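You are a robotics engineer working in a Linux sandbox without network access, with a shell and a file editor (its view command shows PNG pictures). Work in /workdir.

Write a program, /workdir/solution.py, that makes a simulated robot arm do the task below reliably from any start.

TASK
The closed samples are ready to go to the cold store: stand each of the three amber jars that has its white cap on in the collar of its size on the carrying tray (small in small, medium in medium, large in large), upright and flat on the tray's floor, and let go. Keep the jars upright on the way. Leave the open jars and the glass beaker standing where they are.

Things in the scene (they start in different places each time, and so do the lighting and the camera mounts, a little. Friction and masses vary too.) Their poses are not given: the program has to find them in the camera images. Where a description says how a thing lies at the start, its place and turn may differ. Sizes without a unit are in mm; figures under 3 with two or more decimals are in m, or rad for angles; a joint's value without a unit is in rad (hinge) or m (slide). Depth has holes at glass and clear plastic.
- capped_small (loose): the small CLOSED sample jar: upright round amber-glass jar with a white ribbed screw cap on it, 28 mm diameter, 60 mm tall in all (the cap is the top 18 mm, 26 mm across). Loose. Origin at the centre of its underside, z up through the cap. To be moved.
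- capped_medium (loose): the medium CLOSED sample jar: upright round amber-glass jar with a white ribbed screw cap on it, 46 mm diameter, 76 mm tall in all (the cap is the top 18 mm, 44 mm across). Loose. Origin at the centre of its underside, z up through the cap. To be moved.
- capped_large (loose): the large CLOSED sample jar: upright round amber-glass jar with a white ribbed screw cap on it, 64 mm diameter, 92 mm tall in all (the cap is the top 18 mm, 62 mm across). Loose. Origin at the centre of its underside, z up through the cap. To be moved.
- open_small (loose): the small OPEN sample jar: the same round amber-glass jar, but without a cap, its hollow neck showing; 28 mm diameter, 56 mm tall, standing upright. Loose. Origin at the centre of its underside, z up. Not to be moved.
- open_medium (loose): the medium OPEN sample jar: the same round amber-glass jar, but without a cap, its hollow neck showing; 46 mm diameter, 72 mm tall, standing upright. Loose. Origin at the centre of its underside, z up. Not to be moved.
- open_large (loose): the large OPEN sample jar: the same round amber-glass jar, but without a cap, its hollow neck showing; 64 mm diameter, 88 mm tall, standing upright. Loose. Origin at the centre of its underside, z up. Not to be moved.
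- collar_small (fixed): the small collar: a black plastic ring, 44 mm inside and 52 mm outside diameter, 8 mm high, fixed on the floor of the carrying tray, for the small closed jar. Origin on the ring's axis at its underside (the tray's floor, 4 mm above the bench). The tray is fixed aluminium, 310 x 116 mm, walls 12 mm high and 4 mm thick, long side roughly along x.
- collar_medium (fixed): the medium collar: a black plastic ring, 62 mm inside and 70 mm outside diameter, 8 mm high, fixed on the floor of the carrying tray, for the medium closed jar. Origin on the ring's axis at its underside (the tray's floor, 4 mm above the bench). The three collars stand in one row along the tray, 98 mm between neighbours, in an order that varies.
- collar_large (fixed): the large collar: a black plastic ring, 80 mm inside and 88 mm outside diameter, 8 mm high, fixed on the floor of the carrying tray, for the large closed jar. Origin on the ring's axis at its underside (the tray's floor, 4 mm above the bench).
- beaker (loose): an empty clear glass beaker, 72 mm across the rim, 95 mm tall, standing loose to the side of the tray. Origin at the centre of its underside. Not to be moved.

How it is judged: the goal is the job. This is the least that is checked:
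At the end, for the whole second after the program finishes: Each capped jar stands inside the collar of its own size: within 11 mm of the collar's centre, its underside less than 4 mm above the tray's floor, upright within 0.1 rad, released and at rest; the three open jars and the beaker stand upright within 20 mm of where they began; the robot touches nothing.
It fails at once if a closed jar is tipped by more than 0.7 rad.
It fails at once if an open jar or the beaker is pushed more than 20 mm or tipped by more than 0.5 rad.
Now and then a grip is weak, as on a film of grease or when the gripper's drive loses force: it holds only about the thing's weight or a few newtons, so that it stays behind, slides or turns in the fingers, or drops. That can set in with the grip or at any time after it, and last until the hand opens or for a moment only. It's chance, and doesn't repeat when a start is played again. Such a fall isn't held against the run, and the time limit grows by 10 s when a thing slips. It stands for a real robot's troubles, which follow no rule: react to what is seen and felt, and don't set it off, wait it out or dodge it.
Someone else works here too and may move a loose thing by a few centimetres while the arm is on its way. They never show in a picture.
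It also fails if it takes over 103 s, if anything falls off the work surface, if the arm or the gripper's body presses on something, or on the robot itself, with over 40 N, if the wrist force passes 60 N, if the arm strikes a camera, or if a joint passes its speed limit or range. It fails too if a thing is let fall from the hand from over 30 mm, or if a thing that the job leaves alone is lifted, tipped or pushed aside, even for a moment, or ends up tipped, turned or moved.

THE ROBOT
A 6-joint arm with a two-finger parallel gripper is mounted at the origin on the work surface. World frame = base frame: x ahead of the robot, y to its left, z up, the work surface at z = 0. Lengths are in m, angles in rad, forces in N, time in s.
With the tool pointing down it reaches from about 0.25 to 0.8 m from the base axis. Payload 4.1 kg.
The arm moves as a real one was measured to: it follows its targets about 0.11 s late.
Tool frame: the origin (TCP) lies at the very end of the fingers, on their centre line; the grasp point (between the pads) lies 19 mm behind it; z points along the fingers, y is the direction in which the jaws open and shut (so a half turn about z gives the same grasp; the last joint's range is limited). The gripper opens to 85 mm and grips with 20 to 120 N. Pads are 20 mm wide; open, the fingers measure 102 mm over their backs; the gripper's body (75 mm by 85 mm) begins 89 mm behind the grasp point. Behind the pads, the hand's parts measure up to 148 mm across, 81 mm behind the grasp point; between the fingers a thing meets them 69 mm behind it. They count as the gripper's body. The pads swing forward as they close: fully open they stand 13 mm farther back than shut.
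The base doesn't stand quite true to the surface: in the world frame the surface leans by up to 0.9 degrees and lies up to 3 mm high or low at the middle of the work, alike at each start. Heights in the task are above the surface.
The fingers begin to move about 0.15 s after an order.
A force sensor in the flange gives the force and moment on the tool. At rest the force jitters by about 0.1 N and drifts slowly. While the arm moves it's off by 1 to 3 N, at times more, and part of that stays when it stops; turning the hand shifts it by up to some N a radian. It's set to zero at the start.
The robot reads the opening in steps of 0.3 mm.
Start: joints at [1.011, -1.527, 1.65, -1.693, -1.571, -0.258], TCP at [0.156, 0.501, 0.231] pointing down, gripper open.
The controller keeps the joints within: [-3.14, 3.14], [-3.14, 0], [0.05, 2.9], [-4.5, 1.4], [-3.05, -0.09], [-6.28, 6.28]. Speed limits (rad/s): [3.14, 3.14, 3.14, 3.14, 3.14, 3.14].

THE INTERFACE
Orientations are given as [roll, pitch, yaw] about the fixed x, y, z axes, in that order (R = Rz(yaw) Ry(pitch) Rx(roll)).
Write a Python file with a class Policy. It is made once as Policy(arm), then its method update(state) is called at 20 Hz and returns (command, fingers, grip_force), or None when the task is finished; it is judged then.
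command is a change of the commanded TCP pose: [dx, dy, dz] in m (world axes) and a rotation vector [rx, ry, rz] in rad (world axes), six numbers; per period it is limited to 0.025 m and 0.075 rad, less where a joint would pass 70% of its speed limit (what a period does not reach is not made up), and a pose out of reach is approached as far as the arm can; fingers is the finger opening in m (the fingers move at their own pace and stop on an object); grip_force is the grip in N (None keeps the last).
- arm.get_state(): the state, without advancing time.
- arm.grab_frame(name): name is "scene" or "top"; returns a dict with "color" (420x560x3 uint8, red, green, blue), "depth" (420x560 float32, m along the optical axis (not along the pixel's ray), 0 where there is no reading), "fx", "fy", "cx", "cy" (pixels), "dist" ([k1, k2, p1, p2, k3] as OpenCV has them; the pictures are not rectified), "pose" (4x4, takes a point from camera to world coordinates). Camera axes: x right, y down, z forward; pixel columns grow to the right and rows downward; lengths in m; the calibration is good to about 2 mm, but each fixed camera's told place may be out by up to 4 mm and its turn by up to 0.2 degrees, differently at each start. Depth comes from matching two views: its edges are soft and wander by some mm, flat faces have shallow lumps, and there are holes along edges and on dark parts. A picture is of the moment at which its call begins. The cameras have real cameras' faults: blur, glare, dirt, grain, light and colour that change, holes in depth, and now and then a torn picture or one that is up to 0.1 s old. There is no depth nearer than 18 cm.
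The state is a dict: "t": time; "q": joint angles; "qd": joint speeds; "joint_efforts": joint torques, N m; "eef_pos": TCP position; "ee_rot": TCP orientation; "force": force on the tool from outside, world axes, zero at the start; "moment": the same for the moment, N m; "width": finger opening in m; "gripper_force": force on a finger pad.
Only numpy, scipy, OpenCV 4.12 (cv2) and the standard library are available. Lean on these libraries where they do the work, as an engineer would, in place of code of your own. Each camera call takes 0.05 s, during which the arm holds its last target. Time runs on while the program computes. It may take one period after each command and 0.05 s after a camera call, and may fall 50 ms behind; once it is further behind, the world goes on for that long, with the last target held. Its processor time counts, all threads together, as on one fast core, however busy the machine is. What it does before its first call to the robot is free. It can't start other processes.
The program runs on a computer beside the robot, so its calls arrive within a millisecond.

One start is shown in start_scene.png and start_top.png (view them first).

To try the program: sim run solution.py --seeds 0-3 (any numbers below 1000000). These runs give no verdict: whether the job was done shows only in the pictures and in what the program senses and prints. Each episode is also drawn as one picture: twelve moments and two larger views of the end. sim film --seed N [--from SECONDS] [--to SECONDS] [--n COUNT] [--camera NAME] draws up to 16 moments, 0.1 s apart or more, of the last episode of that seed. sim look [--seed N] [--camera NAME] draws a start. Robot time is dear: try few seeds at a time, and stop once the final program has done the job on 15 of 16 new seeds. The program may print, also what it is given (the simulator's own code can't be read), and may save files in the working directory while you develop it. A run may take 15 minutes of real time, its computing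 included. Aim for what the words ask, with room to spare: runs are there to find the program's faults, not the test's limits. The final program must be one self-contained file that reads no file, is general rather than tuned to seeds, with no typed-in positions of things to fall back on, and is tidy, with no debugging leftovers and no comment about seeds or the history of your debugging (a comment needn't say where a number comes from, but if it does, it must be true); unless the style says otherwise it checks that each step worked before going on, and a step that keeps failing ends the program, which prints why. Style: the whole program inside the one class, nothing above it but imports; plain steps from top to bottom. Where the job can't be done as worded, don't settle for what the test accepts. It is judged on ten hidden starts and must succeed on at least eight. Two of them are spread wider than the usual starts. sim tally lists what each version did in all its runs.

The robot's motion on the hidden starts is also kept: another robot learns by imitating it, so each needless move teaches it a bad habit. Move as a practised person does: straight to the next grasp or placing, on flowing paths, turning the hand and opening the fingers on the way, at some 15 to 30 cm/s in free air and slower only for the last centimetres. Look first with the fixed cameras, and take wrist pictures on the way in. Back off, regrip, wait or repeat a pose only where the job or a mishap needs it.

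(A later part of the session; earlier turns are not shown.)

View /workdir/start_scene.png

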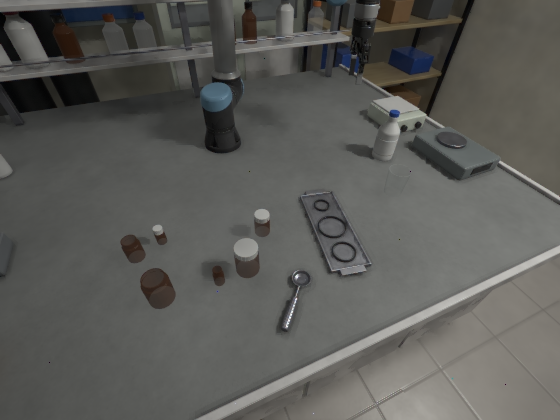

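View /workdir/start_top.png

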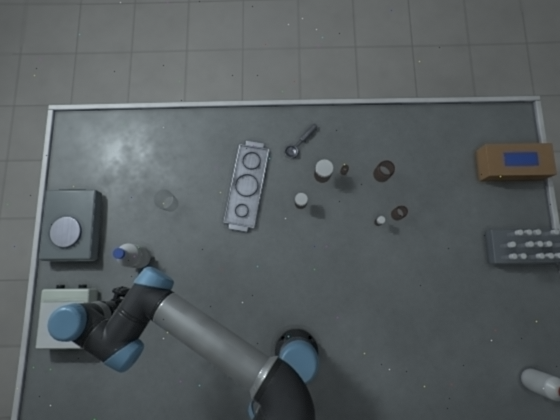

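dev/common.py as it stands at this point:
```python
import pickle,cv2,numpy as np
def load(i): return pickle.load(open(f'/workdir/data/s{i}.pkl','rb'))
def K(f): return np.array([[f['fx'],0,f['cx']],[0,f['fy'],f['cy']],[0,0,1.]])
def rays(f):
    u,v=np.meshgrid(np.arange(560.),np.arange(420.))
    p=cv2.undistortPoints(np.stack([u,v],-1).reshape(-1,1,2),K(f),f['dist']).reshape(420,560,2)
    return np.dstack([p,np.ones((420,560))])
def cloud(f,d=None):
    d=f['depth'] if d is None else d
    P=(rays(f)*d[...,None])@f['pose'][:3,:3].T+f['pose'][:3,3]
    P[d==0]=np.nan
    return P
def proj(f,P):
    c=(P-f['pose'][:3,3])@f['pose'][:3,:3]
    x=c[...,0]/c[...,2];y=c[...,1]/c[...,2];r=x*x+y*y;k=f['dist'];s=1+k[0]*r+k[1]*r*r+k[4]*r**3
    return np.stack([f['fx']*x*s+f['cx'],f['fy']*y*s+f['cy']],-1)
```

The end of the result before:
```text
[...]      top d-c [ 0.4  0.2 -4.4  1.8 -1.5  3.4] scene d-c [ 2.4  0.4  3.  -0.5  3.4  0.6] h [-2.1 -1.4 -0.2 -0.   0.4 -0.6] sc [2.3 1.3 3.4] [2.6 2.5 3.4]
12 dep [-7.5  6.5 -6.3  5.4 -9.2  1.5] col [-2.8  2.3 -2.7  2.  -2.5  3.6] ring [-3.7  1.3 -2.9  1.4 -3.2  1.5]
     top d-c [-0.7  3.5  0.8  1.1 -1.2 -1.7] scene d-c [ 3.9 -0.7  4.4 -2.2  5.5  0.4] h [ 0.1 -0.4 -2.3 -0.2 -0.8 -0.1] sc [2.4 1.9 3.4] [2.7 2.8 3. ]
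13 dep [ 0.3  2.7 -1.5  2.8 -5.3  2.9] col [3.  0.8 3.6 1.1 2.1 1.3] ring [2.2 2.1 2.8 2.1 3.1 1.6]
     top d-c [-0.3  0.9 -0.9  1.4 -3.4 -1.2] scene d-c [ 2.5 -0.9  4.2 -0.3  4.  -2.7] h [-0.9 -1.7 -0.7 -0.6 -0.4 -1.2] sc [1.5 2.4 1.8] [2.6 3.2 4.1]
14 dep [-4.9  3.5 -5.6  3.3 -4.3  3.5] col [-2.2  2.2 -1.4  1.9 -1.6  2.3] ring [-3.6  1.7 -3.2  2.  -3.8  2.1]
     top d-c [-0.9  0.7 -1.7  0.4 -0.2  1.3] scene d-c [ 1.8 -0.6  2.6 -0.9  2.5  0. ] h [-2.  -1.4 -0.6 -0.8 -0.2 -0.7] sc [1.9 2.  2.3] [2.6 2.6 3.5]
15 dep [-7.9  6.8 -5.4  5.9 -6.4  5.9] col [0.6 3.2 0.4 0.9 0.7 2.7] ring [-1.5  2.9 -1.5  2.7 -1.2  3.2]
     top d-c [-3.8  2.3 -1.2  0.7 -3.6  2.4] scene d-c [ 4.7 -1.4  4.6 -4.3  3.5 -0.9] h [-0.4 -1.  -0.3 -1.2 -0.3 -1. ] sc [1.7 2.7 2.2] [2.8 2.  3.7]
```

```bash
cd /workdir; cat > dev/p2.py <<'E'
from common import *
for i in range(16):
    D=load(i);s=''
    for n in('top','scene'):
        a=np.array([cv2.GaussianBlur(f['color'].mean(-1),(0,0),1) for f in D[n]]);m=np.median(a,0)
        a=a*(m.mean()/a.mean((1,2)))[:,None,None]
        d=np.array([f['depth'] for f in D[n]]);dm=np.median(d,0)
        s+=' %s %s %s %s'%(n,(abs(a-m)>15).sum((1,2)),(abs(d-dm)>.05).sum((1,2)),all(np.allclose(f['pose'],D[n][0]['pose']) for f in D[n]))
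    print(i,s)
E
python3 dev/p2.py
sed -n '1,/^np.set_print/p' dev/p1.py > dev/p1lib.py
cat > dev/e1.py <<'E'
import sys;sys.path.insert(0,'/workdir/dev')
from p1lib import *
from scipy.spatial.transform import Rotation as Ro
class Policy:
    def __init__(s,arm): s.arm=arm;s.g=s.run();s.log=[];s.fr=[]
    def update(s,st):
        s.st=st
        r=next(s.g,None)
        s.log.append((st,s.cmd.copy(),s.w,s.tag))
        if r is None or len(s.log)%20==0: pickle.dump((s.log,),open('/workdir/data/e1.pkl','wb'))
        if r is None: pickle.dump(s.fr,open('/workdir/data/e1f.pkl','wb'))
        return r
    def mv(s,p,T,look=0,lin=False):
        a=s.cmd.copy();n=int(T*20)
        for k in range(1,n+1):
            t=k/n;q=a+(np.array(p)-a)*(t if lin else t*t*(3-2*t));d=q-s.cmd;s.cmd=q
            if look and k%look==0: s.fr.append((s.st,s.arm.grab_frame('scene')))
            yield [*d[:3],0,0,d[3]],s.w,25
    def run(s):
        s.cmd=np.r_[s.st['eef_pos'],s.st['ee_rot'][2]];s.w=.085;s.tag='a'
        R=[]
        for n in('top','scene'):
            f=s.arm.grab_frame(n);P=cloud(f);c=plane(P);R.append((caps(f,c,P),collars(f,c),c))
        c=(R[0][2]+R[1][2])/2
        for k,g in ((1,.034),(0,.022)):
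            j=(R[0][0][k][1]+R[1][0][k][1])/2;o=(R[0][1][k,:2]+R[1][1][k,:2])/2
            Z=lambda p,h:[*p,p@c[:2]+c[2]+h,0]
            s.w=2*J[k][0]+.026;s.tag='fly'
            yield from s.mv(Z(j,.2),2.5,look=10)
            s.tag='down';yield from s.mv(Z(j,g),1.2,look=6);yield from s.mv(s.cmd,.3)
            s.tag='close';s.w=2*J[k][0]-.01;yield from s.mv(s.cmd,1.,look=10)
            s.fr.append((s.st,s.arm.grab_frame('top')))
            s.tag='up';yield from s.mv(Z(j,g+.12),.8)
            s.tag='carry';yield from s.mv(Z(o,g+.12),1.8)
            s.tag='down';yield from s.mv(Z(o,g+.014),.9);yield from s.mv(s.cmd,.1,look=2)
            s.tag='touch';f0=s.st['force'][2]
            for r in s.mv(Z(o,g-.003),.85,lin=True):
                yield r
                if s.st['force'][2]-f0>4: break
            s.tag='hold';yield from s.mv(s.cmd,.4)
            s.tag='open';s.w=2*J[k][0]+.026;yield from s.mv(s.cmd,.7,look=14)
            s.tag='up';yield from s.mv(Z(o,.16),.8)
E
sim run dev/e1.py --seeds 2
cat > dev/sh1.py <<'E'
import pickle,numpy as np
np.set_printoptions(precision=1,suppress=True,linewidth=200,floatmode='fixed')
L=pickle.load(open('data/e1.pkl','rb'))[0];pv=None
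for st,c,w,tag in L[:260]:
    v=0 if pv is None else np.linalg.norm(st['eef_pos']-pv['eef_pos'])/(st['t']-pv['t']+1e-9);pv=st
    print('%.2f %-5s'%(st['t'],tag),st['eef_pos']*1e3,(c[:3]-st['eef_pos'])*1e3,'v%.0f'%(v*1e3),st['force'],'w %.1f %.1f gf %.1f'%(w*1e3,st['width']*1e3,st['gripper_force']))
E
python3 dev/sh1.py; ls pics
```

```text
0  top [0 0 0 0 0] [2149 2229 2234 2241 2274] True scene [21015 10448  6915 10057 23558] [5561 5726 5563 6314 6017] True
1  top [0 0 0 0 0] [2178 2190 2242 2086 2204] True scene [0 0 0 0 0] [6192 6244 6465 6712 6497] True
2  top [0 0 0 0 0] [2289 2274 2302 2094 2317] True scene [0 0 0 0 0] [6296 6647 6144 6164 6074] True
3  top [0 0 0 0 0] [2484 2289 2377 2552 2534] True scene [0 0 0 0 0] [6184 5976 6239 5965 5877] True
4  top [0 0 0 0 0] [2359 2190 2437 2223 2411] True scene [0 0 0 0 0] [7158 6260 6148 6479 7064] True
5  top [0 0 0 0 0] [2441 2339 2380 2274 2232] True scene [ 0  0  0  0 44] [5824 5821 6208 5827 5982] True
6  top [0 0 0 0 0] [2583 2304 2597 2469 2418] True scene [0 0 0 0 0] [6679 6272 6637 6748 6961] True
7  top [0 0 0 0 0] [2262 2411 2306 2416 2409] True scene [0 0 0 0 0] [6705 6373 6567 6549 6719] True
8  top [0 0 0 0 0] [2256 2185 2187 2240 2232] True scene [0 0 0 0 0] [6704 6624 6602 6433 6889] True
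9  top [0 0 0 0 0] [2182 2234 2209 2192 2255] True scene [0 0 0 0 0] [6356 6205 6199 6760 6402] True
10  top [0 0 0 0 0] [2413 2331 2407 2374 2465] True scene [0 0 0 0 0] [6683 6173 5917 6200 6368] True
11  top [0 0 0 0 0] [2278 2343 2288 2260 2184] True scene [0 0 0 0 0] [5252 5179 4992 5349 4901] True
12  top [133224 126837 123913 131297 130404] [2136 2214 2203 2203 2172] True scene [0 0 0 0 0] [6861 7127 6680 6941 6937] True
13  top [0 0 0 0 0] [2216 2139 2364 2206 2422] True scene [0 0 0 0 0] [6199 5931 6049 6297 6505] True
14  top [60471 38035 24524 38463 57321] [2362 2317 2269 2380 2234] True scene [104681  83353  58584  77744 101128] [6851 7221 7145 7089 7048] True
15  top [0 0 0 0 0] [2137 2283 2174 2249 2286] True scene [0 0 0 0 0] [6335 6138 6299 6160 6318] True
seed 2: ran (24.81 s, 0.06 s of it while the program computed)
  peaks (forces smoothed over 0.04 s; joint_speed as a share of its limit): {'wrist_N': 25.12, 'joint_speed': 0.35}; upsets: ['capped_small was moved 19 mm at 15.0 s']
seed 2 drawn, picture: /workdir/pics/film_17_2.png
1 run
0.00 fly   [156.0 501.3 231.2] [ 0.5 -0.7 -0.0] v0 [0.0 0.0 0.0] w 70.0 85.3 gf 0.0
0.21 fly   [156.1 501.2 231.2] [ 1.9 -2.9 -0.2] v0 [-0.2  0.0 -0.0] w 70.0 85.3 gf 0.0
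0.26 fly   [156.3 500.9 231.1] [ 4.0 -6.1 -0.3] v7 [-0.1  0.1 -0.3] w 70.0 85.3 gf 0.0
0.31 fly   [157.0 499.8 231.1] [ 6.6 -9.9 -0.5] v26 [-0.4  0.8 -0.6] w 70.0 85.3 gf 0.0
0.36 fly   [158.4 497.6 230.9] [  9.2 -13.8  -0.7] v53 [-0.6  0.3 -0.3] w 70.0 79.4 gf 0.0
0.41 fly   [160.7 494.2 230.7] [ 11.7 -17.7  -0.9] v82 [-0.9  1.0 -0.7] w 70.0 72.0 gf 0.0
0.46 fly   [163.8 489.5 230.5] [ 14.2 -21.5  -1.1] v114 [-0.6  0.9 -0.7] w 70.0 70.2 gf 0.0
0.51 fly   [167.8 483.5 230.2] [ 16.5 -25.0  -1.3] v143 [-0.7  0.1 -0.2] w 70.0 69.9 gf 0.0
0.56 fly   [172.6 476.4 229.8] [ 18.7 -28.4  -1.5] v172 [-0.6  1.1 -0.3] w 70.0 69.9 gf 0.0
0.61 fly   [178.1 468.1 229.4] [ 20.7 -31.7  -1.7] v200 [-0.4  0.5 -1.0] w 70.0 69.9 gf 0.0
0.71 fly   [188.5 452.4 228.6] [ 18.6 -28.4  -1.6] v188 [-0.4  0.7  0.8] w 70.0 69.9 gf 0.0
0.76 fly   [193.2 445.4 228.3] [ 22.7 -34.6  -1.9] v170 [-1.4  1.1  0.3] w 70.0 69.9 gf 0.0
0.81 fly   [199.6 435.7 227.7] [ 25.5 -39.0  -2.2] v232 [-0.9  0.8  1.4] w 70.0 69.9 gf 0.0
0.86 fly   [207.3 424.2 227.1] [ 27.5 -42.2  -2.3] v278 [ 0.2  0.3 -0.1] w 70.0 69.9 gf 0.0
0.91 fly   [215.9 411.4 226.4] [ 29.1 -44.8  -2.5] v309 [ 0.8 -0.5 -0.4] w 70.0 69.9 gf 0.0
0.96 fly   [225.0 397.6 225.7] [ 30.5 -47.0  -2.6] v332 [-0.9  0.2  1.1] w 70.0 69.9 gf 0.0
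1.01 fly   [234.8 383.0 225.0] [ 31.7 -49.0  -2.7] v350 [-0.6  0.1  0.7] w 70.0 69.9 gf 0.0
1.06 fly   [244.9 367.8 224.2] [ 32.8 -50.8  -2.8] v367 [-1.2 -0.5  0.7] w 70.0 69.9 gf 0.0
1.11 fly   [255.5 351.9 223.3] [ 33.8 -52.4  -2.9] v381 [-0.8 -0.5  1.2] w 70.0 69.9 gf 0.0
1.16 fly   [266.4 335.5 222.5] [ 34.6 -53.7  -3.0] v394 [-1.0 -0.4  0.6] w 70.0 69.9 gf 0.0
1.26 fly   [284.6 307.6 220.9] [ 28.4 -43.9  -2.4] v334 [-1.3 -0.7 -0.5] w 70.0 69.9 gf 0.0
1.31 fly   [292.2 296.1 220.3] [ 32.9 -50.8  -2.8] v275 [-2.1  0.6 -0.0] w 70.0 69.9 gf 0.0
1.36 fly   [301.9 281.5 219.6] [ 35.4 -54.7  -3.0] v352 [-1.5 -0.4 -1.4] w 70.0 69.9 gf 0.0
1.41 fly   [313.1 264.9 218.6] [ 36.5 -56.7  -3.1] v401 [-0.6 -1.3 -1.3] w 70.0 69.9 gf 0.0
1.46 fly   [324.9 247.2 217.7] [ 37.1 -57.7  -3.2] v426 [-0.0  0.1 -1.3] w 70.0 69.9 gf 0.0
1.51 fly   [337.1 229.0 216.7] [ 37.3 -58.2  -3.2] v438 [-0.6 -0.7 -1.1] w 70.0 69.9 gf 0.0
1.56 fly   [349.3 210.6 215.7] [ 37.3 -58.4  -3.1] v443 [-0.9  0.5 -0.9] w 70.0 69.9 gf 0.0
1.61 fly   [361.6 192.0 214.7] [ 37.3 -58.3  -3.2] v446 [ 0.1 -0.8 -0.2] w 70.0 69.9 gf 0.0
1.66 fly   [373.9 173.4 213.7] [ 37.1 -58.0  -3.2] v447 [-1.6 -1.3 -0.7] w 70.0 69.9 gf 0.0
1.71 fly   [386.1 154.8 212.8] [ 36.8 -57.6  -3.2] v445 [-0.3 -0.8 -1.4] w 70.0 69.9 gf 0.0
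1.81 fly   [405.8 124.1 210.9] [ 28.9 -44.7  -2.3] v365 [-0.8 -0.6 -1.3] w 70.0 69.9 gf 0.0
1.86 fly   [413.6 112.2 210.4] [ 32.6 -50.2  -2.7] v285 [-1.7  0.7 -0.3] w 70.0 69.9 gf 0.0
1.91 fly   [423.5  97.5 209.8] [ 33.9 -52.5  -3.0] v354 [-2.3 -0.5  1.5] w 70.0 69.9 gf 0.0
1.96 fly   [434.4  81.2 209.0] [ 33.9 -52.7  -3.0] v393 [-2.1 -0.7  0.5] w 70.0 69.9 gf 0.0
2.01 fly   [445.6  64.3 208.1] [ 33.3 -51.9  -3.0] v405 [-2.5 -0.5 -0.9] w 70.0 69.9 gf 0.0
2.06 fly   [456.7  47.5 207.2] [ 32.4 -50.5  -2.9] v404 [-0.8 -1.5 -1.2] w 70.0 69.9 gf 0.0
2.11 fly   [467.5  31.0 206.3] [ 31.3 -48.7  -2.8] v395 [-1.0 -1.8 -1.2] w 70.0 69.9 gf 0.0
2.16 fly   [478.0  15.0 205.4] [ 30.1 -46.7  -2.7] v384 [-0.8 -1.1 -0.2] w 70.0 69.9 gf 0.0
2.21 fly   [488.2  -0.5 204.6] [ 28.7 -44.5  -2.6] v370 [-1.2  0.4 -0.5] w 70.0 69.9 gf 0.0
2.26 fly   [497.9 -15.3 203.8] [ 27.2 -42.1  -2.4] v355 [-1.1 -1.7  0.0] w 70.0 69.9 gf 0.0
2.36 fly   [512.8 -38.6 202.2] [ 19.9 -30.3  -1.5] v277 [-1.4 -1.0 -0.5] w 70.0 69.9 gf 0.0
2.41 fly   [518.3 -47.0 201.8] [ 21.3 -32.5  -1.7] v201 [-2.6  0.5 -0.0] w 70.0 69.9 gf 0.0
2.46 fly   [525.0 -57.0 201.5] [ 20.9 -32.0  -1.8] v240 [-2.4 -1.4 -0.9] w 70.0 69.9 gf 0.0
2.51 fly   [532.0 -67.5 201.0] [ 19.5 -29.9  -1.8] v253 [-1.3 -0.9  0.1] w 70.0 69.9 gf 0.0
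2.56 fly   [538.7 -77.8 200.4] [ 17.6 -27.0  -1.6] v245 [-1.1 -1.3  0.7] w 70.0 69.9 gf 0.0
2.61 fly   [545.0 -87.2 199.8] [ 15.4 -23.7  -1.4] v227 [-1.5 -1.4 -0.5] w 70.0 69.9 gf 0.0
2.66 fly   [550.5 -95.8 199.3] [ 13.1 -20.0  -1.1] v204 [-2.5 -1.3 -0.2] w 70.0 69.9 gf 0.0
2.71 fly   [ 555.4 -103.2  198.9] [ 10.6 -16.1  -0.8] v177 [-1.4 -1.2 -0.4] w 70.0 69.9 gf 0.0
2.76 fly   [ 559.4 -109.4  198.5] [  8.0 -12.1  -0.6] v149 [-1.2 -0.3 -1.1] w 70.0 69.9 gf 0.0
2.81 fly   [ 562.7 -114.4  198.2] [ 5.2 -7.9 -0.3] v119 [-1.7 -1.9 -0.5] w 70.0 69.9 gf 0.0
2.91 down  [ 566.4 -120.1  197.9] [ 1.5 -2.1 -0.9] v68 [-1.9 -1.1 -0.9] w 70.0 69.9 gf 0.0
2.96 down  [ 567.2 -121.3  197.8] [ 0.7 -1.0 -3.2] v28 [-1.8 -1.0 -0.5] w 70.0 69.9 gf 0.0
3.01 down  [ 567.6 -121.9  197.5] [ 0.3 -0.4 -6.7] v16 [-1.7 -1.5 -0.1] w 70.0 69.9 gf 0.0
3.06 down  [ 567.9 -122.1  196.4] [  0.0  -0.1 -10.8] v24 [-2.1 -1.6  0.9] w 70.0 69.9 gf 0.0
3.11 down  [ 567.9 -122.2  194.0] [ -0.1   0.0 -14.7] v48 [-1.4 -1.3  1.1] w 70.0 69.9 gf 0.0
3.16 down  [ 568.0 -122.3  190.3] [ -0.1   0.1 -18.4] v73 [-1.3 -1.2  1.7] w 70.0 69.9 gf 0.0
3.26 down  [ 567.8 -122.2  181.6] [  0.1  -0.0 -17.9] v87 [-1.9 -1.6  0.1] w 70.0 69.9 gf 0.0
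3.31 down  [ 568.0 -122.3  177.6] [ -0.2   0.1 -22.7] v81 [-1.5 -2.1  2.1] w 70.0 69.9 gf 0.0
3.36 down  [ 568.2 -122.3  171.5] [ -0.3   0.1 -26.2] v121 [-1.6 -0.8  1.5] w 70.0 69.9 gf 0.0
3.41 down  [ 568.1 -122.3  163.8] [ -0.3   0.1 -28.4] v154 [-1.9 -0.7  1.3] w 70.0 69.9 gf 0.0
3.46 down  [ 568.1 -122.3  155.3] [ -0.2   0.1 -30.0] v172 [-1.1 -1.2  0.9] w 70.0 69.9 gf 0.0
3.51 down  [ 568.1 -122.3  146.0] [ -0.2   0.1 -31.1] v186 [-1.2 -1.3  0.7] w 70.0 69.9 gf 0.0
3.61 down  [ 567.7 -122.1  129.4] [  0.2  -0.1 -24.9] v165 [-2.0 -1.4  0.2] w 70.0 69.9 gf 0.0
3.66 down  [ 568.0 -122.3  123.2] [ -0.2   0.1 -28.8] v126 [-2.1 -1.6  0.7] w 70.0 69.9 gf 0.0
3.71 down  [ 568.2 -122.4  114.9] [ -0.3   0.1 -30.4] v166 [-1.9 -1.5  1.0] w 70.0 69.9 gf 0.0
3.76 down  [ 568.2 -122.3  105.3] [ -0.3   0.1 -30.4] v192 [-2.3 -1.1  0.9] w 70.0 69.9 gf 0.0
3.81 down  [ 568.1 -122.3   95.4] [ -0.2   0.1 -29.3] v198 [-2.3 -0.2  0.8] w 70.0 69.9 gf 0.0
3.86 down  [ 568.1 -122.3   85.6] [ -0.2   0.1 -27.8] v196 [-1.6 -1.8  0.8] w 70.0 69.9 gf 0.0
3.96 down  [ 567.6 -122.1   69.9] [  0.3  -0.1 -19.4] v157 [-2.0 -1.2 -0.3] w 70.0 69.9 gf 0.0
4.01 down  [ 567.9 -122.3   64.6] [ -0.0   0.0 -20.4] v107 [-0.7 -1.0  0.9] w 70.0 69.9 gf 0.0
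4.06 down  [ 568.0 -122.3   58.2] [ -0.2   0.1 -19.1] v128 [-0.7 -1.2 -0.0] w 70.0 69.9 gf 0.0
4.11 down  [ 568.0 -122.3   51.5] [ -0.1   0.0 -16.3] v134 [-1.7 -1.3  0.6] w 70.0 69.9 gf 0.0
4.16 down  [ 567.9 -122.2   45.4] [  0.0  -0.0 -12.6] v122 [-2.7 -1.3 -0.1] w 70.0 69.9 gf 0.0
4.21 down  [ 567.8 -122.2   40.2] [ 0.1 -0.0 -8.3] v103 [-2.1 -0.3  0.1] w 70.0 69.9 gf 0.0
4.31 down  [ 567.7 -122.2   34.2] [ 0.2 -0.1 -2.3] v61 [-1.1 -1.3 -0.2] w 70.0 69.9 gf 0.0
4.36 down  [ 567.8 -122.2   32.9] [ 0.1 -0.0 -1.0] v25 [-0.9 -1.2  0.2] w 70.0 69.9 gf 0.0
4.41 down  [ 567.8 -122.2   32.3] [ 0.1 -0.0 -0.4] v13 [-0.3 -0.9  0.8] w 70.0 69.9 gf 0.0
4.46 down  [ 567.8 -122.2   32.0] [ 0.1 -0.0 -0.1] v5 [-0.7 -0.7  1.1] w 70.0 69.9 gf 0.0
4.51 down  [ 567.9 -122.2   31.9] [ 0.0 -0.0 -0.0] v2 [-0.7 -0.5  0.9] w 70.0 69.9 gf 0.0
4.56 down  [ 567.9 -122.2   31.9] [ 0.0 -0.0 -0.0] v1 [-0.7 -0.6  1.2] w 70.0 69.9 gf 0.0
4.61 close [ 567.9 -122.2   31.9] [ 0.0 -0.0 -0.0] v0 [-0.7 -0.7  1.2] w 34.0 69.9 gf 0.0
4.66 close [ 567.9 -122.2   31.9] [-0.0  0.0 -0.0] v0 [-0.6 -0.5  1.2] w 34.0 69.9 gf 0.0
4.71 close [ 567.9 -122.2   31.9] [0.0 0.0 0.0] v0 [-0.7 -0.5  1.2] w 34.0 69.9 gf 0.0
4.76 close [ 567.9 -122.2   31.9] [-0.0 -0.0  0.0] v0 [-0.6 -0.7  1.1] w 34.0 69.9 gf 0.0
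4.81 close [ 567.9 -122.2   31.9] [-0.0 -0.0 -0.0] v0 [-0.5 -0.3  0.7] w 34.0 64.0 gf 0.0
4.86 close [ 567.9 -122.2   31.9] [-0.0 -0.0  0.0] v0 [-0.1 -0.6  0.9] w 34.0 56.5 gf 0.0
4.91 close [ 567.9 -122.3   31.9] [-0.0  0.0 -0.0] v1 [-0.3 -2.6  1.6] w 34.0 49.1 gf 0.1
4.96 close [ 568.2 -122.4   32.2] [-0.3  0.1 -0.4] v9 [-1.4 -1.8  2.0] w 34.0 43.7 gf 26.6
5.01 close [ 568.2 -122.3   32.3] [-0.3  0.1 -0.4] v0 [-0.7 -1.1  4.1] w 34.0 43.7 gf 27.0
5.06 close [ 568.2 -122.4   32.3] [-0.3  0.1 -0.4] v0 [-0.7 -0.6  4.3] w 34.0 43.7 gf 27.0
5.16 close [ 568.2 -122.4   32.3] [-0.3  0.1 -0.4] v0 [-1.0 -0.8  4.4] w 34.0 43.7 gf 27.0
5.21 close [ 568.2 -122.4   32.3] [-0.3  0.1 -0.4] v0 [-0.8 -1.0  4.6] w 34.0 43.7 gf 27.0
5.26 close [ 568.2 -122.4   32.3] [-0.3  0.1 -0.4] v0 [-0.6 -0.8  4.2] w 34.0 43.7 gf 27.0
5.31 close [ 568.2 -122.4   32.3] [-0.3  0.1 -0.4] v0 [-0.7 -0.6  4.4] w 34.0 43.7 gf 27.0
5.36 close [ 568.2 -122.4   32.3] [-0.3  0.1 -0.4] v0 [-0.6 -0.9  4.3] w 34.0 43.7 gf 27.0
5.41 close [ 568.2 -122.4   32.3] [-0.3  0.1 -0.4] v0 [-0.6 -0.7  4.4] w 34.0 43.7 gf 27.0
5.46 close [ 568.2 -122.4   32.3] [-0.3  0.1 -0.4] v0 [-0.5 -0.7  4.2] w 34.0 43.7 gf 27.0
5.51 close [ 568.2 -122.4   32.3] [-0.3  0.1 -0.4] v0 [-0.8 -0.9  4.4] w 34.0 43.7 gf 27.0
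5.56 close [ 568.2 -122.4   32.3] [-0.3  0.1 -0.4] v0 [-0.7 -0.8  4.5] w 34.0 43.7 gf 27.0
5.61 close [ 568.2 -122.4   32.3] [-0.3  0.1 -0.4] v0 [-0.6 -1.0  4.2] w 34.0 43.7 gf 27.0
5.71 up    [ 568.2 -122.4   32.3] [-0.3  0.1  1.0] v0 [-0.6 -0.9  4.5] w 34.0 43.7 gf 27.0
5.81 up    [ 568.2 -122.3   32.3] [-0.3  0.1  4.8] v0 [-0.5 -1.0  2.7] w 34.0 43.7 gf 26.9
5.86 up    [ 567.9 -122.2   32.5] [ 0.0 -0.0 10.4] v8 [-1.4 -1.4 -1.8] w 34.0 43.7 gf 26.6
5.91 up    [ 567.6 -122.1   34.1] [ 0.3 -0.1 16.5] v32 [-1.6 -0.7 -2.3] w 34.0 43.7 gf 26.6
5.96 up    [ 567.5 -122.1   37.7] [ 0.3 -0.2 22.0] v72 [-2.0 -0.8 -2.9] w 34.0 43.7 gf 26.6
6.01 up    [ 567.6 -122.1   43.3] [ 0.3 -0.1 26.5] v111 [-1.6 -0.7 -3.0] w 34.0 43.7 gf 26.6
6.06 up    [ 567.6 -122.1   50.6] [ 0.3 -0.1 30.1] v146 [-1.6 -1.5 -2.2] w 34.0 43.7 gf 26.6
6.11 up    [ 567.7 -122.2   59.3] [ 0.2 -0.1 32.6] v174 [-1.5 -1.2 -2.3] w 34.0 43.7 gf 26.6
6.16 up    [ 567.8 -122.2   69.2] [ 0.1 -0.0 33.9] v196 [-1.7 -0.8 -2.0] w 34.0 43.7 gf 26.6
6.21 up    [ 567.9 -122.2   79.7] [ 0.0 -0.0 34.2] v211 [-2.0 -1.2 -2.2] w 34.0 43.7 gf 26.6
6.26 up    [ 567.9 -122.3   90.7] [-0.1  0.0 33.4] v219 [-1.4 -2.6 -1.9] w 34.0 43.7 gf 26.6
6.31 up    [ 568.0 -122.3  101.7] [-0.1  0.1 31.5] v220 [-1.4 -1.1 -2.1] w 34.0 43.7 gf 26.6
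6.36 up    [ 568.1 -122.3  112.3] [-0.2  0.1 28.5] v214 [-2.4 -0.7 -2.1] w 34.0 43.7 gf 26.6
6.41 up    [ 568.1 -122.3  122.4] [-0.2  0.1 24.4] v200 [-1.9 -1.3 -1.6] w 34.0 43.7 gf 26.6
6.46 up    [ 568.1 -122.3  131.4] [-0.2  0.1 19.2] v180 [-2.5 -0.9 -1.1] w 34.0 43.7 gf 26.6
6.51 up    [ 568.1 -122.3  139.0] [-0.2  0.1 12.9] v152 [-1.9 -1.8 -0.1] w 34.0 43.7 gf 26.6
6.56 carry [ 568.1 -122.3  144.9] [-0.0  0.7  7.0] v118 [-1.4 -1.5 -1.0] w 34.0 43.7 gf 26.6
6.61 carry [ 568.1 -122.3  148.7] [0.5 2.3 3.2] v77 [-2.1 -1.0 -1.4] w 34.0 43.7 gf 26.6
6.66 carry [ 568.2 -122.0  150.7] [1.5 4.8 1.3] v39 [-1.9 -1.9 -1.2] w 34.0 43.7 gf 26.6
6.71 carry [ 568.3 -121.2  151.4] [2.6 7.7 0.6] v23 [-1.0 -2.1 -2.3] w 34.0 43.7 gf 26.6
6.76 carry [ 568.9 -119.5  151.7] [ 3.7 10.6  0.3] v36 [-0.8 -2.2 -1.9] w 34.0 43.7 gf 26.6
6.81 carry [ 569.7 -116.8  151.8] [ 4.7 13.5  0.3] v56 [-0.9 -2.2 -0.6] w 34.0 43.7 gf 26.6
6.86 carry [ 571.0 -113.2  151.8] [ 5.6 16.1  0.3] v76 [-1.9 -1.5 -1.0] w 34.0 43.7 gf 26.6
6.91 carry [ 572.5 -108.7  151.9] [ 6.5 18.6  0.3] v95 [-2.7 -1.8 -1.7] w 34.0 43.7 gf 26.6
6.96 carry [ 574.4 -103.4  151.9] [ 7.3 20.9  0.3] v114 [-1.9 -1.7 -1.0] w 34.0 43.7 gf 26.6
7.01 carry [576.6 -97.2 152.0] [ 8.0 23.0  0.3] v130 [-1.6 -2.5 -0.9] w 34.0 43.7 gf 26.6
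7.06 carry [579.0 -90.4 152.1] [ 8.6 24.9  0.4] v146 [-1.6 -2.1 -1.7] w 34.0 43.7 gf 26.6
7.11 carry [581.6 -82.8 152.1] [ 9.2 26.6  0.4] v160 [-1.7 -1.6 -0.9] w 34.0 43.7 gf 26.6
7.16 carry [584.4 -74.7 152.2] [ 9.7 28.1  0.4] v172 [-1.8 -2.1 -0.8] w 34.0 43.7 gf 26.6
7.21 carry [587.5 -66.0 152.3] [10.2 29.4  0.4] v183 [-1.7 -1.8 -0.9] w 34.0 43.7 gf 26.6
7.26 carry [590.6 -56.9 152.3] [10.5 30.5  0.5] v193 [-1.9 -1.9 -1.3] w 34.0 43.7 gf 26.6
7.31 carry [594.0 -47.4 152.4] [10.8 31.4  0.4] v202 [-1.7 -1.9 -1.1] w 34.0 43.7 gf 26.6
7.36 carry [597.4 -37.5 152.6] [11.0 32.0  0.4] v209 [-1.7 -1.0 -0.9] w 34.0 43.7 gf 26.6
7.41 carry [600.9 -27.4 152.7] [11.2 32.5  0.4] v215 [-1.9 -2.6 -0.9] w 34.0 43.7 gf 26.6
7.46 carry [604.5 -17.1 152.8] [11.3 32.8  0.4] v219 [-2.1 -1.8 -1.6] w 34.0 43.7 gf 26.6
7.51 carry [608.2  -6.6 152.9] [11.3 32.8  0.4] v222 [-1.1 -2.1 -2.1] w 34.0 43.7 gf 26.6
7.56 carry [611.9   3.9 153.0] [11.2 32.7  0.4] v223 [-1.5 -1.6 -0.8] w 34.0 43.7 gf 26.6
7.61 carry [615.5  14.5 153.1] [11.1 32.3  0.4] v223 [-1.3 -2.0 -0.6] w 34.0 43.7 gf 26.6
7.66 carry [619.2  25.0 153.2] [10.9 31.8  0.4] v222 [-0.5 -2.0 -2.0] w 34.0 43.7 gf 26.6
7.71 carry [622.8  35.4 153.3] [10.7 31.0  0.4] v220 [-1.6 -1.6 -2.1] w 34.0 43.7 gf 26.6
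7.76 carry [626.3  45.5 153.4] [10.3 30.1  0.4] v215 [-3.3 -1.4 -1.5] w 34.0 43.7 gf 26.6
7.81 carry [629.7  55.5 153.4] [ 9.9 28.9  0.4] v210 [-2.7 -1.9 -1.4] w 34.0 43.7 gf 26.6
7.86 carry [633.1  65.1 153.5] [ 9.5 27.5  0.4] v203 [-2.6 -2.1 -1.2] w 34.0 43.7 gf 26.6
7.91 carry [636.2  74.3 153.6] [ 9.0 26.0  0.4] v195 [-2.0 -2.0 -1.5] w 34.0 43.7 gf 26.6
7.96 carry [639.3  83.1 153.7] [ 8.3 24.2  0.3] v186 [-2.3 -1.2 -0.7] w 34.0 43.7 gf 26.6
8.01 carry [642.1  91.4 153.8] [ 7.7 22.2  0.3] v175 [-1.0 -1.2 -0.7] w 34.0 43.7 gf 26.6
8.06 carry [644.8  99.0 153.8] [ 6.9 20.0  0.3] v162 [-1.9 -0.4 -0.3] w 34.0 43.7 gf 26.6
8.11 carry [647.2 106.1 153.9] [ 6.1 17.6  0.3] v149 [-0.8 -1.3 -0.6] w 34.0 43.7 gf 26.6
8.16 carry [649.4 112.4 153.9] [ 5.2 15.0  0.3] v134 [-1.6 -1.3 -1.3] w 34.0 43.7 gf 26.6
8.21 carry [651.3 117.9 154.0] [ 4.3 12.2  0.3] v117 [-1.7 -0.8 -1.7] w 34.0 43.7 gf 26.6
8.26 carry [652.9 122.6 154.1] [3.3 9.2 0.2] v99 [-1.7 -0.9 -2.0] w 34.0 43.7 gf 26.6
8.31 carry [654.2 126.4 154.1] [2.2 6.0 0.2] v80 [-1.4 -0.6 -2.4] w 34.0 43.7 gf 26.6
8.36 down  [655.1 129.2 154.0] [ 1.2  3.2 -0.7] v59 [-2.1 -1.0 -1.5] w 34.0 43.7 gf 26.6
8.41 down  [655.7 131.0 154.0] [ 0.6  1.4 -3.4] v38 [-0.8 -1.1 -1.0] w 34.0 43.7 gf 26.6
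8.46 down  [656.1 131.9 153.7] [ 0.2  0.5 -7.3] v20 [-0.3 -1.4 -1.2] w 34.0 43.7 gf 26.6
8.51 down  [656.3 132.2 152.5] [  0.0   0.2 -11.6] v26 [-1.5 -1.7 -0.8] w 34.0 43.7 gf 26.6
8.56 down  [656.4 132.4 149.9] [ -0.0   0.0 -15.6] v52 [-2.0 -1.4 -0.9] w 34.0 43.7 gf 26.6
8.61 down  [656.5 132.4 145.9] [ -0.1   0.0 -19.1] v79 [-1.3 -1.7 -0.3] w 34.0 43.7 gf 26.6
8.66 down  [656.5 132.4 140.6] [ -0.1  -0.0 -22.0] v105 [-1.2 -0.7 -0.8] w 34.0 43.7 gf 26.6
8.71 down  [656.5 132.4 134.2] [ -0.1  -0.0 -24.2] v128 [-1.5 -1.5 -1.7] w 34.0 43.7 gf 26.6
8.76 down  [656.5 132.4 127.0] [ -0.1  -0.0 -25.7] v146 [-1.6 -1.3 -1.3] w 34.0 43.7 gf 26.6
8.81 down  [656.5 132.4 119.0] [ -0.1  -0.0 -26.5] v159 [-1.2 -2.0 -0.2] w 34.0 43.7 gf 26.6
8.86 down  [656.5 132.4 110.5] [ -0.1  -0.0 -26.7] v169 [-1.8 -1.4 -1.0] w 34.0 43.7 gf 26.6
8.91 down  [656.4 132.4 101.9] [ -0.1  -0.0 -26.1] v173 [-1.8 -1.7 -1.2] w 34.0 43.7 gf 26.6
8.96 down  [656.4 132.4  93.2] [ -0.0  -0.0 -25.0] v173 [-2.4 -1.1 -1.5] w 34.0 43.7 gf 26.6
9.01 down  [656.4 132.4  84.8] [ -0.0   0.0 -23.1] v169 [-2.6 -1.2 -1.1] w 34.0 43.7 gf 26.6
9.06 down  [656.3 132.4  76.7] [  0.0   0.0 -20.6] v161 [-1.3 -1.2 -0.8] w 34.0 43.7 gf 26.6
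9.11 down  [656.3 132.4  69.3] [  0.1   0.0 -17.4] v149 [-2.1 -1.3 -1.8] w 34.0 43.7 gf 26.6
9.16 down  [656.2 132.4  62.8] [  0.1   0.0 -13.6] v130 [-1.3 -2.2 -2.1] w 34.0 43.7 gf 26.6
9.21 down  [656.2 132.4  57.2] [ 0.2  0.0 -9.0] v111 [-1.4 -1.3 -2.7] w 34.0 43.7 gf 26.6
9.26 down  [656.1 132.4  53.0] [ 0.3  0.0 -4.7] v85 [-1.2 -1.0 -2.7] w 34.0 43.7 gf 26.6
9.31 down  [656.1 132.4  50.3] [ 0.3  0.0 -2.0] v54 [-1.6 -1.1 -1.8] w 34.0 43.7 gf 26.6
9.41 touch [656.1 132.4  48.3] [ 0.2  0.0 -1.0] v20 [-2.1 -1.0 -0.9] w 34.0 43.7 gf 26.6
9.46 touch [656.2 132.4  48.1] [ 0.2  0.0 -1.9] v4 [-1.8 -1.1 -0.0] w 34.0 43.7 gf 26.6
9.51 touch [656.3 132.4  47.8] [ 0.1  0.0 -2.5] v7 [-1.9 -1.7 -0.4] w 34.0 43.7 gf 26.6
9.56 touch [656.3 132.4  47.1] [ 0.1 -0.0 -2.8] v14 [-2.2 -1.8 -0.4] w 34.0 43.7 gf 26.6
9.61 touch [656.3 132.4  46.2] [ 0.1  0.0 -2.9] v18 [-1.8 -1.0 -0.5] w 34.0 43.7 gf 26.6
9.66 touch [656.3 132.4  45.2] [ 0.1 -0.0 -2.9] v19 [-1.1 -1.4 -0.3] w 34.0 43.7 gf 26.6
9.71 touch [656.3 132.4  44.2] [ 0.1  0.0 -3.0] v20 [-1.3 -1.4 -0.7] w 34.0 43.7 gf 26.6
9.76 touch [656.3 132.4  43.2] [ 0.1  0.0 -3.0] v20 [-1.9 -1.1 -0.8] w 34.0 43.7 gf 26.6
9.81 touch [656.3 132.4  42.2] [ 0.1  0.0 -3.0] v20 [-2.1 -1.0 -1.3] w 34.0 43.7 gf 26.6
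9.86 touch [656.3 132.4  41.2] [ 0.1  0.0 -3.0] v20 [-1.3 -1.1 -1.4] w 34.0 43.7 gf 26.6
9.91 touch [656.3 132.4  40.2] [ 0.1  0.0 -3.0] v20 [-1.6 -1.9 -1.9] w 34.0 43.7 gf 26.6
9.96 touch [656.3 132.4  39.2] [ 0.1  0.0 -3.0] v20 [-1.7 -1.7 -1.7] w 34.0 43.7 gf 26.6
10.01 touch [656.3 132.4  38.2] [ 0.1  0.0 -3.0] v20 [-1.8 -1.3 -0.8] w 34.0 43.7 gf 26.6
10.06 hold  [656.6 132.4  37.7] [-0.3  0.0 -2.5] v12 [-3.4 -1.1 13.9] w 34.0 43.7 gf 27.8
10.11 hold  [657.1 132.4  37.6] [-0.8  0.0 -2.3] v11 [-4.1 -1.6 19.4] w 34.0 43.7 gf 28.3
10.16 hold  [657.5 132.4  37.5] [-1.1  0.0 -2.3] v7 [-4.4 -1.4 21.4] w 34.0 43.7 gf 28.5
10.21 hold  [657.6 132.4  37.5] [-1.2  0.0 -2.3] v3 [-4.6 -1.6 21.8] w 34.0 43.7 gf 28.5
10.26 hold  [657.6 132.4  37.5] [-1.3  0.0 -2.3] v1 [-4.6 -1.9 21.8] w 34.0 43.7 gf 28.5
10.31 hold  [657.7 132.4  37.5] [-1.3  0.0 -2.3] v0 [-4.4 -1.7 21.7] w 34.0 43.7 gf 28.5
10.36 hold  [657.7 132.4  37.5] [-1.3  0.0 -2.3] v0 [-4.3 -1.8 21.7] w 34.0 43.7 gf 28.5
10.41 hold  [657.7 132.4  37.5] [-1.3  0.0 -2.3] v0 [-4.5 -1.5 21.9] w 34.0 43.7 gf 28.5
10.46 open  [657.7 132.4  37.5] [-1.3  0.0 -2.3] v0 [-4.5 -1.8 21.7] w 70.0 43.7 gf 28.5
10.51 open  [657.7 132.4  37.5] [-1.3  0.0 -2.3] v0 [-4.4 -1.7 21.8] w 70.0 43.7 gf 28.5
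10.56 open  [657.7 132.4  37.5] [-1.3  0.0 -2.3] v0 [-4.4 -1.6 21.7] w 70.0 43.7 gf 28.5
10.61 open  [657.7 132.4  37.5] [-1.3  0.0 -2.3] v0 [-4.5 -1.8 21.7] w 70.0 43.7 gf 28.5
10.66 open  [657.0 132.4  36.5] [-0.6 -0.0 -1.3] v24 [-1.0 -0.4 -0.4] w 70.0 49.6 gf 0.0
10.71 open  [656.4 132.4  35.6] [-0.1 -0.0 -0.4] v21 [-0.5 -0.5 -0.0] w 70.0 57.1 gf 0.0
10.76 open  [656.4 132.4  35.4] [-0.0  0.0 -0.1] v5 [-1.1 -0.8  0.1] w 70.0 64.5 gf 0.0
10.81 open  [656.4 132.4  35.3] [-0.0  0.0 -0.0] v1 [-0.9 -0.8  0.3] w 70.0 69.6 gf 0.0
10.86 open  [656.4 132.4  35.3] [-0.0  0.0 -0.0] v0 [-1.2 -1.0  0.3] w 70.0 69.9 gf 0.0
10.91 open  [656.4 132.4  35.3] [-0.0  0.0 -0.0] v0 [-1.0 -1.4 -0.0] w 70.0 69.9 gf 0.0
10.96 open  [656.4 132.4  35.3] [-0.0  0.0 -0.0] v0 [-0.9 -1.4 -0.0] w 70.0 69.9 gf 0.0
11.01 open  [656.4 132.4  35.3] [-0.0  0.0 -0.0] v0 [-1.1 -1.3  0.3] w 70.0 69.9 gf 0.0
11.06 open  [656.4 132.4  35.3] [-0.0  0.0  0.0] v0 [-1.0 -1.3  0.1] w 70.0 69.9 gf 0.0
11.11 open  [656.4 132.4  35.3] [-0.0  0.0  0.0] v0 [-1.0 -1.2  0.3] w 70.0 69.9 gf 0.0
11.21 up    [656.4 132.4  35.3] [-0.0  0.0  1.4] v0 [-0.9 -1.5  0.3] w 70.0 69.9 gf 0.0
11.26 up    [656.3 132.4  35.3] [0.0 0.0 5.3] v1 [-0.8 -1.2 -0.0] w 70.0 69.9 gf 0.0
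11.31 up    [656.3 132.4  35.8] [ 0.1  0.0 11.0] v10 [-1.2 -1.7 -0.2] w 70.0 69.9 gf 0.0
11.36 up    [656.1 132.4  37.6] [ 0.2  0.0 17.2] v37 [-2.0 -1.5 -1.5] w 70.0 69.9 gf 0.0
11.41 up    [656.1 132.4  41.4] [ 0.3  0.0 22.8] v75 [-1.4 -1.6 -0.7] w 70.0 69.9 gf 0.0
11.46 up    [656.1 132.4  47.2] [ 0.3  0.0 27.6] v116 [-1.8 -0.8 -1.0] w 70.0 69.9 gf 0.0
11.51 up    [656.2 132.4  54.8] [ 0.2  0.0 31.3] v152 [-1.5 -1.0 -1.4] w 70.0 69.9 gf 0.0
11.56 up    [656.3 132.4  63.9] [ 0.1  0.0 33.8] v182 [-1.5 -1.0 -1.4] w 70.0 69.9 gf 0.0
11.61 up    [656.3 132.4  74.2] [ 0.0  0.0 35.2] v205 [-2.0 -0.8 -1.0] w 70.0 69.9 gf 0.0
11.66 up    [656.4 132.4  85.2] [-0.1  0.0 35.5] v220 [-1.5 -1.1 -0.6] w 70.0 69.9 gf 0.0
11.71 up    [656.5 132.4  96.6] [-0.1  0.0 34.6] v228 [-1.3 -1.0 -0.1] w 70.0 69.9 gf 0.0
11.76 up    [656.6 132.4 108.1] [-0.2 -0.0 32.6] v229 [-0.8 -0.6  0.3] w 70.0 69.9 gf 0.0
11.81 up    [656.6 132.4 119.2] [-0.3 -0.0 29.5] v223 [-1.2 -1.7  0.3] w 70.0 69.9 gf 0.0
11.86 up    [656.7 132.4 129.7] [-0.3 -0.0 25.2] v209 [-2.0 -1.1 -0.0] w 70.0 69.9 gf 0.0
11.91 up    [656.7 132.4 139.0] [-0.3 -0.0 19.8] v188 [-1.4 -1.3  0.8] w 70.0 69.9 gf 0.0
11.96 up    [656.7 132.4 147.0] [-0.3 -0.0 13.3] v159 [-1.2 -1.0  1.1] w 70.0 69.9 gf 0.0
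12.01 fly   [656.7 132.4 153.2] [-0.4 -0.7  7.2] v123 [-1.5 -1.8  1.0] w 52.0 69.9 gf 0.0
12.06 fly   [656.7 132.4 157.2] [-0.8 -2.6  3.2] v81 [-1.7 -1.4  0.1] w 52.0 69.9 gf 0.0
12.11 fly   [656.6 132.1 159.2] [-1.2 -5.6  1.4] v41 [-1.8 -0.4 -0.6] w 52.0 69.9 gf 0.0
12.16 fly   [656.3 131.2 160.0] [-1.6 -9.1  0.9] v25 [-1.7 -0.0 -0.6] w 52.0 69.9 gf 0.0
12.21 fly   [655.9 129.2 160.4] [ -2.1 -12.7   0.9] v41 [-1.0 -1.0 -0.9] w 52.0 64.0 gf 0.0
12.26 fly   [655.3 126.1 160.6] [ -2.7 -16.2   1.1] v64 [-1.4 -0.8 -0.8] w 52.0 56.5 gf 0.0
12.31 fly   [654.6 121.8 160.8] [ -3.2 -19.6   1.3] v87 [-0.7 -0.6 -0.6] w 52.0 52.2 gf 0.0
12.36 fly   [653.7 116.4 161.2] [ -3.7 -22.9   1.4] v110 [-1.1  0.7  0.5] w 52.0 51.9 gf 0.0
12.41 fly   [652.7 109.9 161.6] [ -4.3 -25.9   1.6] v132 [-1.6 -0.3 -0.3] w 52.0 51.9 gf 0.0
12.46 fly   [651.5 102.3 162.1] [ -4.7 -28.8   1.8] v153 [-1.3 -1.0  0.4] w 52.0 51.9 gf 0.0
12.56 fly   [649.2  87.9 163.0] [ -4.3 -25.7   1.6] v146 [-1.5 -0.3 -0.1] w 52.0 51.9 gf 0.0
12.61 fly   [648.1  81.6 163.4] [ -5.2 -31.5   1.9] v127 [-1.2 -0.3 -0.4] w 52.0 51.9 gf 0.0
12.66 fly   [646.7  72.9 163.9] [ -5.9 -35.5   2.2] v177 [-0.4 -0.5  0.5] w 52.0 51.9 gf 0.0
12.71 fly   [645.0  62.4 164.6] [ -6.4 -38.4   2.4] v213 [-1.2 -0.1  0.8] w 52.0 51.9 gf 0.0
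12.76 fly   [643.1  50.7 165.3] [ -6.8 -40.7   2.5] v237 [-1.6 -0.9  0.5] w 52.0 51.9 gf 0.0
12.81 fly   [641.1  38.1 166.1] [ -7.2 -42.7   2.6] v255 [-1.7 -0.4  1.4] w 52.0 51.9 gf 0.0
12.86 fly   [639.0  24.9 166.9] [ -7.5 -44.5   2.7] v270 [-1.1  0.5 -0.2] w 52.0 51.9 gf 0.0
12.91 fly   [636.7  11.0 167.7] [ -7.8 -46.0   2.8] v282 [-1.8 -0.7 -0.3] w 52.0 51.9 gf 0.0
12.96 fly   [634.4  -3.5 168.6] [ -8.0 -47.4   2.9] v293 [-0.9 -0.5  0.2] w 52.0 51.9 gf 0.0
13.01 fly   [632.0 -18.4 169.5] [ -8.2 -48.6   3.0] v304 [-1.5 -0.5 -0.7] w 52.0 51.9 gf 0.0
13.11 fly   [627.8 -44.1 171.1] [ -6.7 -39.4   2.4] v261 [-1.1 -0.7  0.0] w 52.0 51.9 gf 0.0
13.16 fly   [626.0 -54.3 171.8] [ -7.7 -46.0   2.8] v206 [-0.6  0.6 -0.1] w 52.0 51.9 gf 0.0
13.21 fly   [623.9 -67.5 172.6] [ -8.3 -49.6   3.0] v269 [-0.9 -0.2 -0.4] w 52.0 51.9 gf 0.0
13.26 fly   [621.4 -82.7 173.5] [ -8.7 -51.3   3.1] v309 [-1.9  1.5  0.3] w 52.0 51.9 gf 0.0
13.31 fly   [618.9 -98.9 174.5] [ -8.9 -52.1   3.2] v329 [-1.6  0.5 -0.3] w 52.0 51.9 gf 0.0
13.36 fly   [ 616.2 -115.5  175.5] [ -8.9 -52.4   3.2] v338 [-1.6 -0.3 -0.4] w 52.0 51.9 gf 0.0
13.41 fly   [ 613.4 -132.4  176.6] [ -9.0 -52.5   3.2] v342 [-1.5 -1.1 -0.7] w 52.0 51.9 gf 0.0
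13.46 fly   [ 610.7 -149.3  177.6] [ -9.0 -52.4   3.2] v344 [-1.3 -1.3  0.4] w 52.0 51.9 gf 0.0
13.51 fly   [ 607.9 -166.3  178.6] [ -8.9 -52.2   3.2] v344 [-1.7 -0.6  0.0] w 52.0 51.9 gf 0.0
13.56 fly   [ 605.1 -183.2  179.7] [ -8.9 -51.7   3.1] v343 [-1.3 -0.6 -0.5] w 52.0 51.9 gf 0.0
13.66 fly   [ 600.4 -211.1  181.3] [ -6.8 -40.0   2.5] v284 [-1.2 -0.8 -0.3] w 52.0 51.9 gf 0.0
13.71 fly   [ 598.6 -221.6  182.0] [ -7.6 -45.3   2.8] v214 [-2.5  0.1 -0.7] w 52.0 51.9 gf 0.0
13.76 fly   [ 596.5 -234.9  182.8] [ -8.0 -47.4   2.9] v270 [-1.0 -0.7 -0.8] w 52.0 51.9 gf 0.0
13.81 fly   [ 594.1 -249.9  183.8] [ -8.1 -47.5   2.8] v303 [-1.5 -1.0  0.4] w 52.0 51.9 gf 0.0
13.86 fly   [ 591.7 -265.3  184.8] [ -8.0 -46.7   2.8] v313 [-1.6 -1.3 -0.7] w 52.0 51.9 gf 0.0
13.91 fly   [ 589.1 -280.6  185.7] [ -7.8 -45.4   2.7] v311 [-1.5 -1.2 -0.5] w 52.0 51.9 gf 0.0
13.96 fly   [ 586.7 -295.6  186.6] [ -7.5 -43.8   2.6] v305 [-1.8 -0.1 -0.2] w 52.0 51.9 gf 0.0
film_17_2.png
m_scene0.png
m_scene1.png
m_top0.png
m_top1.png
v.png
v0.png
```

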